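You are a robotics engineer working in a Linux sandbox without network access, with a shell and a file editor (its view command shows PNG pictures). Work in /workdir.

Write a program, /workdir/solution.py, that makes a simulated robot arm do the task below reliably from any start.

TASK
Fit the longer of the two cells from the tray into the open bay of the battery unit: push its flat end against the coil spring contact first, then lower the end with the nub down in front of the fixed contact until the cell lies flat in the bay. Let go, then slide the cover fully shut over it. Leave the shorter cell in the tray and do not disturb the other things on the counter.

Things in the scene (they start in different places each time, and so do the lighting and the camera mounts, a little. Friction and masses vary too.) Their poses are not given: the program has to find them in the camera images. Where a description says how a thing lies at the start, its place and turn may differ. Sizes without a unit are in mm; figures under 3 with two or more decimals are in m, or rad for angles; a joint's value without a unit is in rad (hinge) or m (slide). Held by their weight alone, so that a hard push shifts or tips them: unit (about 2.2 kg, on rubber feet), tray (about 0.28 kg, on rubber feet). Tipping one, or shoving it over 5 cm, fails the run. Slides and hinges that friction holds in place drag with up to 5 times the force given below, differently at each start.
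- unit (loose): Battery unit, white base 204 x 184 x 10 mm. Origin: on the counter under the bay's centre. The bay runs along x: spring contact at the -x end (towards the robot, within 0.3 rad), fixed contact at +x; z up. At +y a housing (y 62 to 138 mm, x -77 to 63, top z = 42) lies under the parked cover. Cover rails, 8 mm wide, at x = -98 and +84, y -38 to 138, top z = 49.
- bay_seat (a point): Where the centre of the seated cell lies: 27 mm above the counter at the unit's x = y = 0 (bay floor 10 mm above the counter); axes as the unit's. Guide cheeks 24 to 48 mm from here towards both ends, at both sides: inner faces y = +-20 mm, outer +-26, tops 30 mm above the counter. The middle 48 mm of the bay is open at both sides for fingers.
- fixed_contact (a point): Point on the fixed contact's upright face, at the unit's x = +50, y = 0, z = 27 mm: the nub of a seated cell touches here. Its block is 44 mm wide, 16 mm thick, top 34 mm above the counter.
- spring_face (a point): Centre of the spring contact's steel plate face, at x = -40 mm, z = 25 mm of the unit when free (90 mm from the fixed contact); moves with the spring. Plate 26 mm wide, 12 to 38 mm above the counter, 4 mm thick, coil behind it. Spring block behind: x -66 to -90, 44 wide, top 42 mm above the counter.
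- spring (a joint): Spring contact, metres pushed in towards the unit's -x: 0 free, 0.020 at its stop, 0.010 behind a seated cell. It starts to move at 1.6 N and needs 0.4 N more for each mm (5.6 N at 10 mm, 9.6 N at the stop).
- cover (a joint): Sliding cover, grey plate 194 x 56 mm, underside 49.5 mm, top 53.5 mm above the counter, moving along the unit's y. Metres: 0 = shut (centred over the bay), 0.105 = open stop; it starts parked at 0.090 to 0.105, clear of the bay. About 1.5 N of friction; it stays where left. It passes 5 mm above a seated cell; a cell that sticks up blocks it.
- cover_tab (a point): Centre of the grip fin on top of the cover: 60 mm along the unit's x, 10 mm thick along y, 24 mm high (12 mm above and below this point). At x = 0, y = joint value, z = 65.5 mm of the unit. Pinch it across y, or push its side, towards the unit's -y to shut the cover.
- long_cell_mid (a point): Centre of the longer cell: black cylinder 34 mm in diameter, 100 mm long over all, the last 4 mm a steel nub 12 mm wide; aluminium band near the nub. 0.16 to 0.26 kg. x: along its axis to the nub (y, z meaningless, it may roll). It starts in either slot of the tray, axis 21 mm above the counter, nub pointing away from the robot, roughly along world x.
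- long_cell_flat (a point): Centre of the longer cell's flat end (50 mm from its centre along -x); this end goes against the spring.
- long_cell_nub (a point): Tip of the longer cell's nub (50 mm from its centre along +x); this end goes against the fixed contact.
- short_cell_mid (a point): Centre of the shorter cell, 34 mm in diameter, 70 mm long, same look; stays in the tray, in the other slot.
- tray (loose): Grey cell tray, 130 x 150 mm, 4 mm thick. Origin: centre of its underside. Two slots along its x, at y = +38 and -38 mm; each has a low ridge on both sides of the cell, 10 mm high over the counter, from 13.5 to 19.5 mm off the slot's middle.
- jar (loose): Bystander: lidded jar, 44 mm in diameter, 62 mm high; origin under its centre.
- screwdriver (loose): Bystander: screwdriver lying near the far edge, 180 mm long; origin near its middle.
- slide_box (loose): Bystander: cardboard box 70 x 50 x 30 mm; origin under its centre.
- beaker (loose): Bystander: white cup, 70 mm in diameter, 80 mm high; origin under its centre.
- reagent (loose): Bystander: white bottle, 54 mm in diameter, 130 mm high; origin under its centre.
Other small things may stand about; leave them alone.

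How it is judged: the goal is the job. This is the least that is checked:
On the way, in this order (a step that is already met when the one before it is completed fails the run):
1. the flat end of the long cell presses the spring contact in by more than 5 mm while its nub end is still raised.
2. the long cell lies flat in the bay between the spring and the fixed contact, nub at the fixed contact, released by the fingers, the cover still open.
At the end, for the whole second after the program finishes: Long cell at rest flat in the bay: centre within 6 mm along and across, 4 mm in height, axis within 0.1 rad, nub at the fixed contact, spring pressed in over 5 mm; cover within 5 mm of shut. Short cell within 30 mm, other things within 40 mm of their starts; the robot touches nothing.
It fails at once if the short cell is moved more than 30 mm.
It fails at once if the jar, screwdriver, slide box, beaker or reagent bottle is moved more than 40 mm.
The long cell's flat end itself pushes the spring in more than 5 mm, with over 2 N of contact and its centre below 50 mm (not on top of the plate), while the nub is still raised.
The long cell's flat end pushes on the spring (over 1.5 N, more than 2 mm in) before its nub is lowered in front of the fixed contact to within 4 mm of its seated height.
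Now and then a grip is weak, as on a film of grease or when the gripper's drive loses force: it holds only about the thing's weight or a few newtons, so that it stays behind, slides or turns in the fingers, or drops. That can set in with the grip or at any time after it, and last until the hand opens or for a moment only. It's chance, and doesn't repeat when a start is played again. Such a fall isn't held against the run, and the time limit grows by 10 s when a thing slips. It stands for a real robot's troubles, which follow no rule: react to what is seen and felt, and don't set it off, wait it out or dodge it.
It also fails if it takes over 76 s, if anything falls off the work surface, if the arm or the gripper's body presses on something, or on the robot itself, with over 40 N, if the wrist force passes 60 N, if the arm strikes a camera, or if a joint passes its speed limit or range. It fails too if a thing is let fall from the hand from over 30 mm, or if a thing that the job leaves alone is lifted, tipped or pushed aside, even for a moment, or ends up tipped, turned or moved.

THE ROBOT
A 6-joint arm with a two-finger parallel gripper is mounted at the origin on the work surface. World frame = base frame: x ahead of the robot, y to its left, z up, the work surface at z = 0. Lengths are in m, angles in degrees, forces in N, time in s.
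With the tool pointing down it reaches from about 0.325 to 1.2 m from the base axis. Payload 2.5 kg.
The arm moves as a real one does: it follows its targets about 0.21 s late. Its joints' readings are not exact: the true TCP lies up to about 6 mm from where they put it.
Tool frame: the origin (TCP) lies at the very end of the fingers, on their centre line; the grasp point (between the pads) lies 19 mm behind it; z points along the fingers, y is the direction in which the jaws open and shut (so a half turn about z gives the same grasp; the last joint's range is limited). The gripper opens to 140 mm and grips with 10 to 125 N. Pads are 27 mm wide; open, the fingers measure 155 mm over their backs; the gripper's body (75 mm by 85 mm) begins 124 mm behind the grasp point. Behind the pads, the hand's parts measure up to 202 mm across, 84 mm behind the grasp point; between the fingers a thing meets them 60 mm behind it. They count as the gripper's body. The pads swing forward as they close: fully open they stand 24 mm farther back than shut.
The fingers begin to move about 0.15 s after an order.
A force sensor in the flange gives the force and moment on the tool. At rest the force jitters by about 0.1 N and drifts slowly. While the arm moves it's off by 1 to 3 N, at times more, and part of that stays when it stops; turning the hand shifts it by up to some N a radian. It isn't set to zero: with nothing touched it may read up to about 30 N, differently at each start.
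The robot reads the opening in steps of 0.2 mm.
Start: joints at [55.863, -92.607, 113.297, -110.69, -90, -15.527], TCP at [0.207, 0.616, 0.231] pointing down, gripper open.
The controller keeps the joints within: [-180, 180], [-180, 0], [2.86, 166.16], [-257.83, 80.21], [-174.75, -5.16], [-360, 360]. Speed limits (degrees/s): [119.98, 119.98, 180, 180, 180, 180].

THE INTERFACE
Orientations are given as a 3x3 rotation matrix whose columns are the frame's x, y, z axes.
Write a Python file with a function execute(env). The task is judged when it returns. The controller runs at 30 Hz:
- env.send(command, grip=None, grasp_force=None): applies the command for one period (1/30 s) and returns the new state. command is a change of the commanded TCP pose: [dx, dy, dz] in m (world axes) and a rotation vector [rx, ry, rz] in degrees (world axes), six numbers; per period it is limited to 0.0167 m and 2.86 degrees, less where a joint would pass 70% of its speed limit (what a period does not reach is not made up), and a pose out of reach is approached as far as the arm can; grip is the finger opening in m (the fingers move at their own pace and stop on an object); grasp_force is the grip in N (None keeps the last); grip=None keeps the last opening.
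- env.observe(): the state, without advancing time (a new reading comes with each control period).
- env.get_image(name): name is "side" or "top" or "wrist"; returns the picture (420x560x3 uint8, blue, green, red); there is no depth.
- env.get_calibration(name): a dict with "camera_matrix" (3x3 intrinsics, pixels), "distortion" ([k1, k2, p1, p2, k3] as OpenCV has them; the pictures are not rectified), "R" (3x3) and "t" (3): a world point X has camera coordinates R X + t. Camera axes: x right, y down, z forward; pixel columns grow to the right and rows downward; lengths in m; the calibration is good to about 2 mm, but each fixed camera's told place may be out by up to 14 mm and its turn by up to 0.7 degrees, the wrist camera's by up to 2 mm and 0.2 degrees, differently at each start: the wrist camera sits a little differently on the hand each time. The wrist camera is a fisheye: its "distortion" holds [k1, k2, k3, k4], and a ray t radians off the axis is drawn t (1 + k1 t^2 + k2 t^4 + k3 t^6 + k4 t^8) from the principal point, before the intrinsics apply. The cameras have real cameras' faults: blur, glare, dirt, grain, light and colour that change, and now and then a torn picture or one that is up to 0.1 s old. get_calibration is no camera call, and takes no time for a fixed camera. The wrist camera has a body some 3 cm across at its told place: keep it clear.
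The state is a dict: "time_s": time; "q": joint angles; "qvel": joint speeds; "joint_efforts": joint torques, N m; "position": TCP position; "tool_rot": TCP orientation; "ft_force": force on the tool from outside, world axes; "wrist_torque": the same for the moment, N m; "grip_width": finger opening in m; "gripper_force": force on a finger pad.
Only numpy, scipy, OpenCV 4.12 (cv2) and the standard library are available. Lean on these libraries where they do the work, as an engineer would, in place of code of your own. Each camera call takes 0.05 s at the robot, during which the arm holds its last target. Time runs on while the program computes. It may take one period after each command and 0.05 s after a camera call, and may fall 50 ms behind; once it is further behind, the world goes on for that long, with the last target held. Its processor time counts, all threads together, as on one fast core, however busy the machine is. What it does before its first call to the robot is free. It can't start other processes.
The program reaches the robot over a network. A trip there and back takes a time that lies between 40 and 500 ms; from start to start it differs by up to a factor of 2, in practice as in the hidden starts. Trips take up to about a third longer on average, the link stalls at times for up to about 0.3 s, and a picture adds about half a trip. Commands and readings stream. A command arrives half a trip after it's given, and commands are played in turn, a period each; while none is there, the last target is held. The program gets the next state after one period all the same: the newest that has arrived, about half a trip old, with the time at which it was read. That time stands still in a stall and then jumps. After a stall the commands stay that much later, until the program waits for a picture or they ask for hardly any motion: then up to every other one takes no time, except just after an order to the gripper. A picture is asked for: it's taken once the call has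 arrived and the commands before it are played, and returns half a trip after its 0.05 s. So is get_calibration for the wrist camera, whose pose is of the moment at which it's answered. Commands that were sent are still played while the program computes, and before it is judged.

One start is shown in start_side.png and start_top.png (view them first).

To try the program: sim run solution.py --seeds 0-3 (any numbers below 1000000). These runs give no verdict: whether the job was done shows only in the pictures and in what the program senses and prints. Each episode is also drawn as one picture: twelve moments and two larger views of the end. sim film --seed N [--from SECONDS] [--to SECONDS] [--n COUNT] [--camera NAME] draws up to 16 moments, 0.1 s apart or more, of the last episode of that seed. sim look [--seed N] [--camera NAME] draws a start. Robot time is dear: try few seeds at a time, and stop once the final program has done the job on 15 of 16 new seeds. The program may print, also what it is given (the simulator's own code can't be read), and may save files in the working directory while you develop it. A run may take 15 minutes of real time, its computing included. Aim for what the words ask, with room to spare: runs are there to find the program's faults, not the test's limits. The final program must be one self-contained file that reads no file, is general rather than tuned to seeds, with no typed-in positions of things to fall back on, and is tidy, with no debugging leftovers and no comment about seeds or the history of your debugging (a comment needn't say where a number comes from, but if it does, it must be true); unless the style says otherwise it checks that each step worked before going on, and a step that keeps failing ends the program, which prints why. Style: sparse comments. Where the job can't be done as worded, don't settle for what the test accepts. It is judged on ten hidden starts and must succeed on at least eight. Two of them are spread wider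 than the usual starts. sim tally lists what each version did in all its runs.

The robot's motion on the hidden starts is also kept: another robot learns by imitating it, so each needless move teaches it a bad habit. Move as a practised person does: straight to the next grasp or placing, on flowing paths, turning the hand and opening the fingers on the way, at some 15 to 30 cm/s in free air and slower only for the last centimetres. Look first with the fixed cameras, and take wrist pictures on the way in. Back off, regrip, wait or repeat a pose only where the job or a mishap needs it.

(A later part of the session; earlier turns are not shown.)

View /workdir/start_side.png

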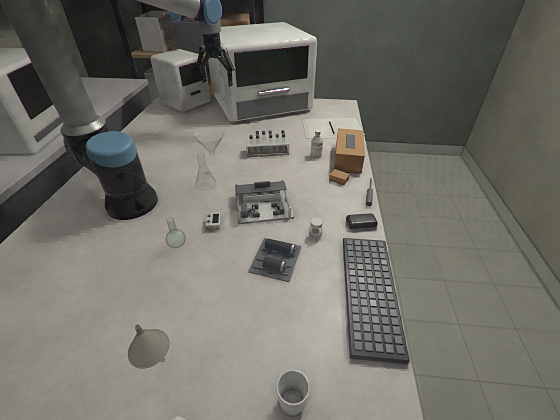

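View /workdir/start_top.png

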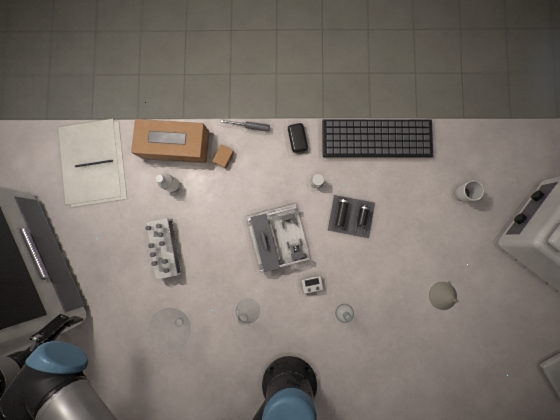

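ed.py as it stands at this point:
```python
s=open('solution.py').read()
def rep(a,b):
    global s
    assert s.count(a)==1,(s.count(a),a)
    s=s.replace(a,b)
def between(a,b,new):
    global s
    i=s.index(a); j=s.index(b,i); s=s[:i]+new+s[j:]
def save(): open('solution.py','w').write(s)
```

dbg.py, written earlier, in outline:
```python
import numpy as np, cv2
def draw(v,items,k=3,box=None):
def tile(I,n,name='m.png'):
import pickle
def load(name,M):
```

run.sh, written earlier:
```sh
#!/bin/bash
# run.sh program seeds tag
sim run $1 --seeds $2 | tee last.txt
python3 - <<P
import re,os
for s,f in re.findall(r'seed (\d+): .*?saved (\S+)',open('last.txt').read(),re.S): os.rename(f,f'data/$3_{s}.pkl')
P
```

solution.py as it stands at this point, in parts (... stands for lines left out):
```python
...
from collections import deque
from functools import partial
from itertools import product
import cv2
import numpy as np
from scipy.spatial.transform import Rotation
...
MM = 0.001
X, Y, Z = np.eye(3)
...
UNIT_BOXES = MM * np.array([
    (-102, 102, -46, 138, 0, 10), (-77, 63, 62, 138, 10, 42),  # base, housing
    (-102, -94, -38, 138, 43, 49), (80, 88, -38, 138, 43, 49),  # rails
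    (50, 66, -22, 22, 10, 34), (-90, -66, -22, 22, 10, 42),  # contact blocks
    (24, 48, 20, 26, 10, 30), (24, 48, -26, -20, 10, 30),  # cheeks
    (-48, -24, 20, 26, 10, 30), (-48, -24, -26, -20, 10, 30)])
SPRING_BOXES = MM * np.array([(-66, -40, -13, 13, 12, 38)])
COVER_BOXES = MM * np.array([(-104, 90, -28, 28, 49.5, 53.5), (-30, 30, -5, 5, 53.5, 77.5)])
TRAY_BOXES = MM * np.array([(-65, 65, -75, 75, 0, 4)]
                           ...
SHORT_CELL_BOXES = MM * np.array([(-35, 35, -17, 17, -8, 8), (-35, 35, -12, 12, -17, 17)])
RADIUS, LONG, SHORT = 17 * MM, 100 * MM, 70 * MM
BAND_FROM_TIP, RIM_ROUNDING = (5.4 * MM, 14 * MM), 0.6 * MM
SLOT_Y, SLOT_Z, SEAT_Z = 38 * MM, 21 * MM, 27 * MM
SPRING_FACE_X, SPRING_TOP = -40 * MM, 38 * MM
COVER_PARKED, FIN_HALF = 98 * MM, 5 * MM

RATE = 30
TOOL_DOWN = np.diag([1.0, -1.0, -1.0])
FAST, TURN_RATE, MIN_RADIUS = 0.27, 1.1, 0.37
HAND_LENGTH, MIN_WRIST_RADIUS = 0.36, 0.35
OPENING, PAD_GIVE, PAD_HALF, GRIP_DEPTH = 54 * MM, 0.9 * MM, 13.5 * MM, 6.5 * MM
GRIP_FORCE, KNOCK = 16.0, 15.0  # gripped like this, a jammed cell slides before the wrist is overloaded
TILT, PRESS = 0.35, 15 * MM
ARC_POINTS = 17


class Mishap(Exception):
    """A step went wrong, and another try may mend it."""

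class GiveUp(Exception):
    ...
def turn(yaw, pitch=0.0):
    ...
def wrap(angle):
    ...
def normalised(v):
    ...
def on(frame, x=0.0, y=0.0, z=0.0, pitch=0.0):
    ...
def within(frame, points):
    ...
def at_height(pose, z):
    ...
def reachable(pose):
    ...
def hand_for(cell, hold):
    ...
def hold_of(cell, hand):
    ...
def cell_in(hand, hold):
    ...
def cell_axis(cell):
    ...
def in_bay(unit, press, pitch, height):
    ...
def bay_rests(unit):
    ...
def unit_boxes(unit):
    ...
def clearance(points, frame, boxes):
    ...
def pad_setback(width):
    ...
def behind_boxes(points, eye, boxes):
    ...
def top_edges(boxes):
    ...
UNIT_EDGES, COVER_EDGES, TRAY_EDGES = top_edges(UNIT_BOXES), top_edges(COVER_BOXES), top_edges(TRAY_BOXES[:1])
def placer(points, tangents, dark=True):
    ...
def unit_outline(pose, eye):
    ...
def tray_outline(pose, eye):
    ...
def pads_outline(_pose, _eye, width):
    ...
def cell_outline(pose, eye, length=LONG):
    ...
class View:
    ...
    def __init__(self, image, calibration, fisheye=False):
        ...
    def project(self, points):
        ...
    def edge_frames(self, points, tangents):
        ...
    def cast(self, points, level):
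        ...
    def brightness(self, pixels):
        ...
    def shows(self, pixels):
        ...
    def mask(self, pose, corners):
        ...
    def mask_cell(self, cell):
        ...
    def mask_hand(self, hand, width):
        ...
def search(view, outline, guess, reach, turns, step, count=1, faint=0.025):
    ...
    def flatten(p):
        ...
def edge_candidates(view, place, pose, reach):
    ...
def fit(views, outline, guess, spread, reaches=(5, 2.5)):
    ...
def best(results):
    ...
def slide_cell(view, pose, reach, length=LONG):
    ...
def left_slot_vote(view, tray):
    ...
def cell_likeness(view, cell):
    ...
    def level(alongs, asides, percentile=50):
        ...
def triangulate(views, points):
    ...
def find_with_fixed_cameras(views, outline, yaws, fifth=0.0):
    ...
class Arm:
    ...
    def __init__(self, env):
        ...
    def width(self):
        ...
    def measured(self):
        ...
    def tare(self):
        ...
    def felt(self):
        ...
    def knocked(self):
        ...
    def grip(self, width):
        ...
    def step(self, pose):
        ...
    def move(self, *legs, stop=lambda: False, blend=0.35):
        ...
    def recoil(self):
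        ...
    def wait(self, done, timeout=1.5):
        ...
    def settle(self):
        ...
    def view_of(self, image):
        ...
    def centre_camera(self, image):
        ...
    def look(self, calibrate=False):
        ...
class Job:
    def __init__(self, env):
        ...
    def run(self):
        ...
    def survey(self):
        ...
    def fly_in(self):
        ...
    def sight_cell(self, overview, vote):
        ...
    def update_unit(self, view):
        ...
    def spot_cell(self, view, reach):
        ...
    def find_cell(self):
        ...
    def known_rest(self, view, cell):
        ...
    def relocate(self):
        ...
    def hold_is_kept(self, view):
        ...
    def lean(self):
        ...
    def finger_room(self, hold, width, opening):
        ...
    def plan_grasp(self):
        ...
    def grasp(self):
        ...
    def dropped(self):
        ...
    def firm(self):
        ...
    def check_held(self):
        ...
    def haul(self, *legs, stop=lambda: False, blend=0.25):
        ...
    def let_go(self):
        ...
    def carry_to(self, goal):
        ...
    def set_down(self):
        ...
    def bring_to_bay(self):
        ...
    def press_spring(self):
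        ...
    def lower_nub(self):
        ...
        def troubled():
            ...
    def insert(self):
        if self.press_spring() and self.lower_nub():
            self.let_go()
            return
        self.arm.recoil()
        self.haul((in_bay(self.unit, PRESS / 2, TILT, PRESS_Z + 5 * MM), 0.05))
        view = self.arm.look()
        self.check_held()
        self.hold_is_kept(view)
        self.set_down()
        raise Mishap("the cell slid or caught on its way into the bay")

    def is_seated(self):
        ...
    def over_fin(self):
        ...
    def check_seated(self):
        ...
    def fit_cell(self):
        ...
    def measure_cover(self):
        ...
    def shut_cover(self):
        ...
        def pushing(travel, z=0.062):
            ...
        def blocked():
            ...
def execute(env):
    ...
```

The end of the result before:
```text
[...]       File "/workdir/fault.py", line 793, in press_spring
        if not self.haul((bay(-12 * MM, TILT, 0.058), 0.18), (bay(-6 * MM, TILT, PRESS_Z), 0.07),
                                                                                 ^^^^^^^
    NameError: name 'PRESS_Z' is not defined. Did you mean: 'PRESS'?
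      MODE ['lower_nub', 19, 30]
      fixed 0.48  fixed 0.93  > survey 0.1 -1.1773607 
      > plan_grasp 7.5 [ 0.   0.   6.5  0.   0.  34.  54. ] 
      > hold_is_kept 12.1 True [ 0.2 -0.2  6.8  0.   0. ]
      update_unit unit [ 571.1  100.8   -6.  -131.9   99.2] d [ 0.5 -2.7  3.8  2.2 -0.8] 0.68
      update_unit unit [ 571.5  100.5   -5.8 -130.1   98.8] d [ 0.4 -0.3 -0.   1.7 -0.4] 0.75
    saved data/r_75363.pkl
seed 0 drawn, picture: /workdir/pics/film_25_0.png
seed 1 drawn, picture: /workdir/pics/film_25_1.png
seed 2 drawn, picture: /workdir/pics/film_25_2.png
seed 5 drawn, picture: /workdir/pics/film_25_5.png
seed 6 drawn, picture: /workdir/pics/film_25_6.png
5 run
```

```bash
cd /workdir; python3 - <<'E'
from ed import *
rep('TILT, PRESS = 0.35, 15 * MM','TILT, PRESS, PRESS_Z = 0.35, 15 * MM, SEAT_Z + 2.5 * MM')
rep('''        self.haul((in_bay(self.unit, PRESS / 2, TILT, PRESS_Z + 5 * MM), 0.05))
''','''        stuck = cell_in(self.arm.pose, self.hold)
        self.haul((on(stuck, 3 * MM, 0, 5 * MM + LONG / 2 * (TILT - stuck[4]), TILT), 0.05))
''')
save()
E
cat > lint.py <<'E'
import dis,builtins,types,solution as S,re
src=open('solution.py').read()
def walk(c):
    for i in dis.get_instructions(c):
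        if i.opname=='LOAD_GLOBAL' and not hasattr(S,i.argval) and not hasattr(builtins,i.argval): raise SystemExit('undefined '+i.argval)
    for k in c.co_consts:
        if isinstance(k,types.CodeType): walk(k)
walk(compile(src,'s','exec'))
for a in set(re.findall(r'(?:self|arm|view)\.(\w+)',src)):
    if not re.search(rf'def {a}\b|self\.{a}\b[^\n=(]*=[^=]',src): raise SystemExit('attr '+a)
d=re.findall(r'def (\w+)',src)
print('unused',[n for n in d+[k for k in vars(S) if k.isupper()] if len(re.findall(rf'\b{n}\b',src))<2],'dups',{n for n in d if d.count(n)>1},len(src.splitlines()),max(map(len,src.splitlines())))
E
python3 lint.py && cat solution.py trace.py inj.py rec.py > fault.py && ./run.sh fault.py 2,6,5 g
```

```text
unused ['execute'] dups {'__init__'} 910 124
seed 2: ran (38.16 s, 2.13 s of it while the program computed)
  peaks (forces smoothed over 0.04 s; joint_speed as a share of its limit): {'wrist_N': 39.45, 'joint_speed': 0.46}
  printed:
      MODE ['lower_nub', 2, 4]
      fixed 0.51  fixed 0.97  > survey 0.1 -0.7659368 
      > plan_grasp 7.0 [ 0.   0.   6.5  0.   0.  34.  54. ] 
      > hold_is_kept 10.8 True [-0.4 -0.2  5.9  0.   0. ]
      update_unit unit [ 596.7   38.6   -4.4 -246.5   99.7] d [ 0.2  0.1  0.1  1.9 -0.2] 0.69
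      update_unit unit [ 596.2   39.1   -2.  -245.2   98.2] d [-0.5  0.5 -0.   1.3 -1.6] 0.64
      > press_spring 12.4 True 
      > lower_nub 12.8 False 
    At 13.4 s: the cell slipped out of the fingers.
      > spot_cell 15.0 [ 618.3   33.9   22.9 -255.8  247. ] 
      > spot_cell 16.8 [ 617.4   29.5   23.7 -283.6  248.7] 
      relocated [ 621.6   32.4   38.2 -256.6  339.9] in unit [ 26.3  -0.4  40.2 -11.4 339.9] in tray [ 66.2 178.8  40.2 -52.4 339.9]
      > plan_grasp 16.8 [ 0.   0.   6.5  0.   0.  34.  54. ] 
    At 20.5 s: the cell slipped out of the fingers.
      > spot_cell 22.1 [ 622.6  -29.5   34.7 -291.6  239.3] 
      > spot_cell 23.7 [ 616.9  -29.6   13.9 -333.3   20.1] 
      relocated [ 616.2  -30.7   15.  -337.     0. ] in unit [ 36.4 -62.9  17.  -91.8   0. ] in tray [  73.8  116.    17.  -132.8    0. ]
      > plan_grasp 23.7 [ 0.  0.  3.  0.  0. 34. 42.] 
      > hold_is_kept 27.6 True [-0.2 -0.3  2.4  0.   0. ]
      update_unit unit [ 596.3   38.3   -2.  -243.7   99. ] d [ 0.1 -0.8 -0.   1.5  0.8] 0.62
      update_unit unit [ 596.3   38.4   -2.  -243.4   98.9] d [ 0.   0.1 -0.   0.3 -0.1] 0.62
      > press_spring 29.3 True 
      > lower_nub 31.1 True 
      check_seated cell [ 597.1   38.3   25.  -243.7    0. ] d [ 0.7 -0.1 -0.  -0.3  0. ] 0.73
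      check_seated cell [ 600.9   37.5   31.5 -242.9  130. ] d [ 0.6  0.  -0.   0.5 -0. ] 0.58
      check_seated cell [ 605.6   35.8   38.8 -243.1  280. ] d [-1.6  0.1 -0.   0.3 -0. ] 0.40
      measure_cover unit [ 597.6   38.2   -2.  -241.8    0.7] d [ 1.2 -0.2 -0.   1.6  0.7] 0.65
    Done: the long cell is seated and the cover is shut.
    saved data/r_40965.pkl
seed 6: stopped at 13.86 s: the force at the wrist passed 60 N (13.86 s, 0.49 s of it while the program computed)
  peaks (forces smoothed over 0.04 s; joint_speed as a share of its limit): {'wrist_N': 60.92, 'joint_speed': 0.36}
  printed:
      MODE ['press_spring', 30, 3]
      fixed 0.45  fixed 0.96  > survey 0.1 -0.75953305 
      > plan_grasp 7.2 [ 0.   0.   6.5  0.   0.  34.  54. ] 
      > hold_is_kept 11.2 True [-0.9 -0.1  5.2  0.   0. ]
      update_unit unit [612.6  61.3  -2.1 -76.6  98.2] d [ 0.5 -0.   3.  -0.9 -0.9] 0.67
      update_unit unit [612.6  61.5  -2.4 -77.   98.3] d [-0.   0.2  0.  -0.4  0.1] 0.69
      > press_spring 12.8 True 
      > lower_nub 13.6 False 
    saved data/r_17718.pkl
seed 5: ran (34.7 s, 1.37 s of it while the program computed)
  peaks (forces smoothed over 0.04 s; joint_speed as a share of its limit): {'wrist_N': 22.92, 'joint_speed': 0.45}
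  printed:
      MODE ['lower_nub', 19, 30]
      fixed 0.48  fixed 0.93  > survey 0.1 -1.1773607 
      > plan_grasp 7.5 [ 0.   0.   6.5  0.   0.  34.  54. ] 
      > hold_is_kept 12.1 True [ 0.2 -0.2  6.8  0.   0. ]
      update_unit unit [ 571.   101.7   -7.1 -137.2   99.1] d [ 0.4 -2.   2.8 -2.2 -0.9] 0.66
      update_unit unit [ 571.5  100.9   -5.8 -134.4   98.7] d [ 0.5 -0.8 -0.   2.8 -0.4] 0.71
      > press_spring 13.6 True 
      > lower_nub 14.6 False 
    At 16.7 s: the cell slipped out of the fingers.
      > spot_cell 18.3 [ 568.7  102.4   19.8 -132.9  -12.3] 
      > spot_cell 20.1 [ 569.5   99.1   20.2 -143.8  -15.3] 
      relocated [ 571.1  101.7   28.5 -131.4   47.1] in unit [-0.5  0.8 34.3  3.  47.1] in tray [-35.  371.8  34.3  67.2  47.1]
      > plan_grasp 20.1 [ 0.   0.   6.5  0.   0.  34.  54. ] 
      > hold_is_kept 24.3 True [ 0.4 -0.1  6.5  0.   0. ]
      update_unit unit [ 571.8  100.4   -5.8 -127.8   98.8] d [ 0.3 -0.5 -0.   6.6  0.1] 0.73
      update_unit unit [ 571.8  100.4   -5.8 -127.6   98.8] d [ 0.  -0.  -0.   0.2  0. ] 0.73
      > press_spring 25.9 True 
      > lower_nub 27.6 True 
      check_seated cell [ 570.5  100.2   21.2 -128.     0. ] d [-1.3 -0.2  0.  -0.4  0. ] 0.82
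      check_seated cell [ 574.4  100.    27.7 -127.2  130. ] d [-1.4  0.1 -0.   0.5 -0. ] 0.48
      check_seated cell [ 580.    98.9   35.  -127.5  280. ] d [-2.9 -0.1  0.   0.1 -0. ] 0.34
      measure_cover unit [ 570.5  100.8   -5.8 -130.8   -0. ] d [-1.3  0.3 -0.  -3.2 -0. ] 0.72
    Done: the long cell is seated and the cover is shut.
    saved data/r_75363.pkl
seed 2 drawn, picture: /workdir/pics/film_28_2.png
seed 5 drawn, picture: /workdir/pics/film_28_5.png
seed 6 drawn, picture: /workdir/pics/film_28_6.png
3 run
```

```bash
cd /workdir; python3 -c "
import solution as S; from dbg import *
D=[load(f'g_{s}',S) for s in (2,6,5)]
tile([trace(D[0][0],11,33),trace(D[1][0],11.2,14),trace(D[2][0],12,29)],1,'m2.png')
tile([v.image[90:350,130:430] for v in D[0][1][5:9]+D[2][1][5:9]],4)
"
```

View /workdir/m2.png

View /workdir/m.png

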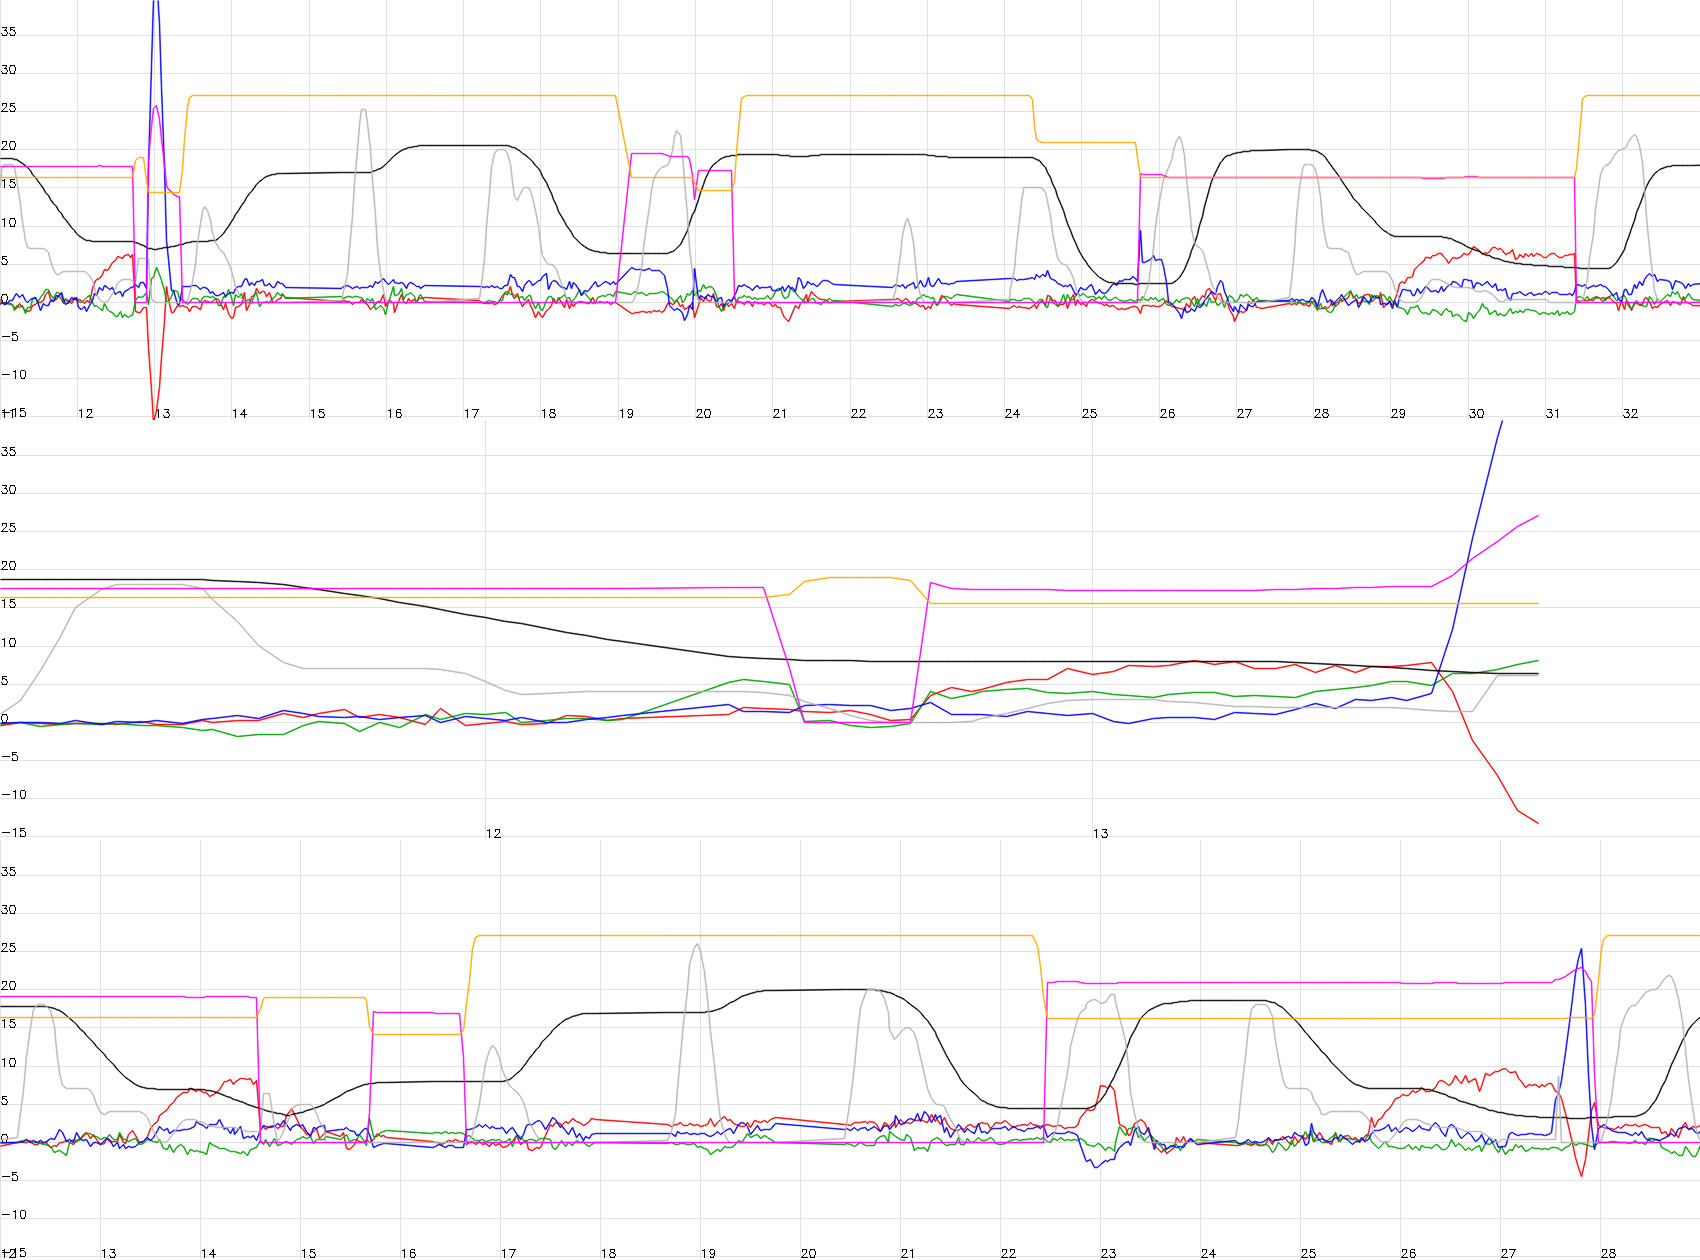

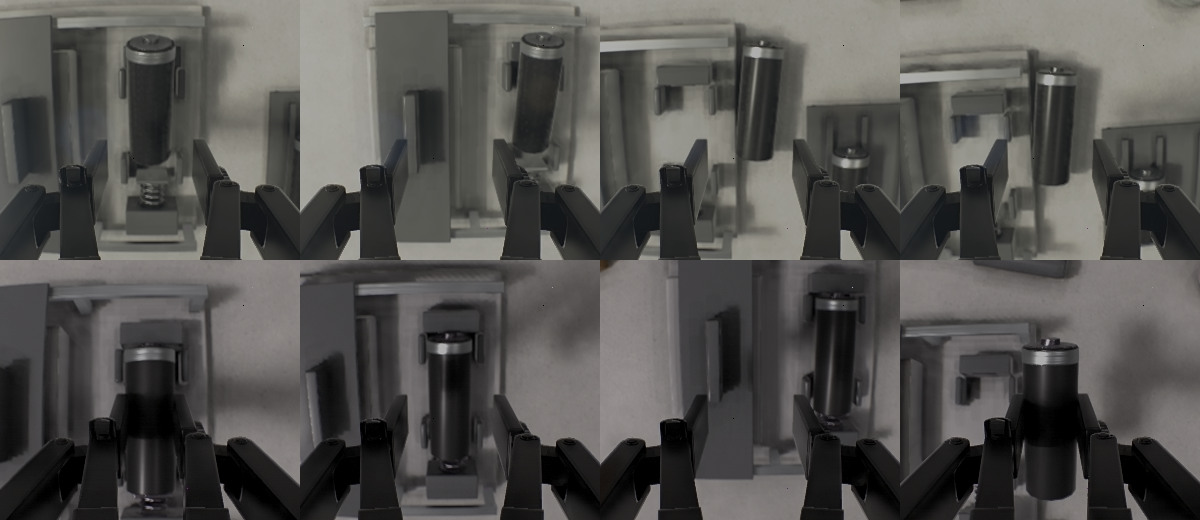

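```bash
cd /workdir; cat > t12.py <<'E'
import solution as S
from solution import *; from dbg import *
import glob,os,sys
for f in sorted(glob.glob(f'data/{sys.argv[1]}_*.pkl')):
    n=os.path.basename(f)[:-4]; log,V=load(n,S)
    H=[v for v in V[2:] if v.s['gripper_force']>5 and v.hand[2]>.08]
    if not H: continue
    v=H[-1]; St=[l[2] for l in log if l[2]['time_s']>v.s['time_s'] and l[2]['gripper_force']>9 and l[2]['position'][2]<.05]
    if len(St)<30: continue
    F=np.array([(s['ft_force']-v.s['ft_force'])@turn(v.hand[3]) for s in St]); w=np.array([s['grip_width'] for s in St])*1e3
    print(n.ljust(6),'Fy',F[4:64:6,1].round().astype(int),'Fx',F[4:70:6,0].round().astype(int),'Fzmax %.0f'%F[:,2].max(),'w %.2f %.2f'%(w.min(),w.max()),'g %.0f'%v.s['gripper_force'])
E
python3 t12.py '[a-g]'
```

```text
a_0    Fy [ 0 -1  0  0  1  1  1  0  0  0] Fx [-1  2  5  6  7  7  7  8  6  5  4] Fzmax 5 w 32.24 32.24 g 29
a_1    Fy [0 0 0 3 1 2 1 1 1 0] Fx [-1  1  5  6  6  7  8  8  7  2  1] Fzmax 28 w 31.99 32.24 g 30
a_2    Fy [ 0  0  0 -1 -1  0  0  0  0  0] Fx [1 3 5 6 7 7 7 7 7 6 5] Fzmax 42 w 31.99 32.24 g 29
b_100  Fy [ 0  0 -1 -2  0  0  0  0  0  0] Fx [-1  1  3  5  8  4  5  5  4  4  4] Fzmax 4 w 32.49 32.49 g 22
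b_115  Fy [ 0  1  1  2  1  2  0 -1  0  1] Fx [-1  0  5  6  7  7  9  8  7 -2  1] Fzmax 4 w 32.74 32.74 g 22
b_123  Fy [0 0 1 1 2 2 1 1 0 1] Fx [0 2 4 6 6 7 8 8 7 6 5] Fzmax 31 w 32.49 33.48 g 23
b_132  Fy [0 1 0 2 1 0 1 0 1 1] Fx [ 0  1  5  5  6  7  7  6  5 -2 -3] Fzmax 4 w 32.49 32.49 g 23
c_108  Fy [1 1 1 1 0 1 0 0 0 0] Fx [0 0 4 6 6 7 7 6 6 4 3] Fzmax 5 w 32.49 32.49 g 23
c_127  Fy [ 0  0  1  0  0  1  0 -1  0  0] Fx [1 1 4 7 6 7 7 7 6 2 2] Fzmax 10 w 32.49 33.48 g 23
c_3    Fy [1 1 1 1 1 0 0 1 0 0] Fx [0 3 5 6 6 7 7 7 7 5 5] Fzmax 3 w 32.49 32.49 g 24
c_4    Fy [ 0  0  0  0  0  0  0  0 -1  0] Fx [ 0  1  4  6  6  6  7  6  6  1 -8] Fzmax 32 w 32.49 32.49 g 23
c_5    Fy [ 0  0 -1  0  0  0  0  0  0  1] Fx [ 1  0  4  6  6  7  7  8  8 -2 -4] Fzmax 11 w 32.74 32.74 g 22
c_6    Fy [1 1 2 2 1 2 2 3 3 4] Fx [1 3 6 7 8 7 8 7 6 6 6] Fzmax 3 w 32.49 33.23 g 23
f_0    Fy [-1 -1  0 -1  0 -1 -1  0 -1] Fx [ 1  4  7  9  9 11 10 10 -3] Fzmax 56 w 31.50 31.50 g 28
f_1    Fy [ 0  0  1  2  1  2  0  0  0 -1] Fx [0 4 4 7 6 8 9 8 8 7 7] Fzmax 5 w 32.49 32.49 g 23
f_4    Fy [ 0  0  0 -1  0 -1  1  0  0  0] Fx [0 3 5 7 7 6 7 7 7 7 6] Fzmax 4 w 32.49 32.49 g 22
g_2    Fy [ 1  0  0  1  0 -1  1  0  0  1] Fx [0 3 6 7 6 7 6 8 7 6 6] Fzmax 3 w 32.74 32.74 g 16
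g_5    Fy [1 1 0 1 0 1 0 1 0 0] Fx [1 1 4 6 7 8 8 9 9 8 8] Fzmax 25 w 32.49 32.74 g 21
g_6    Fy [4 5 5 5 6] Fx [5 7 8 6 8] Fzmax 55 w 31.25 32.74 g 17
```

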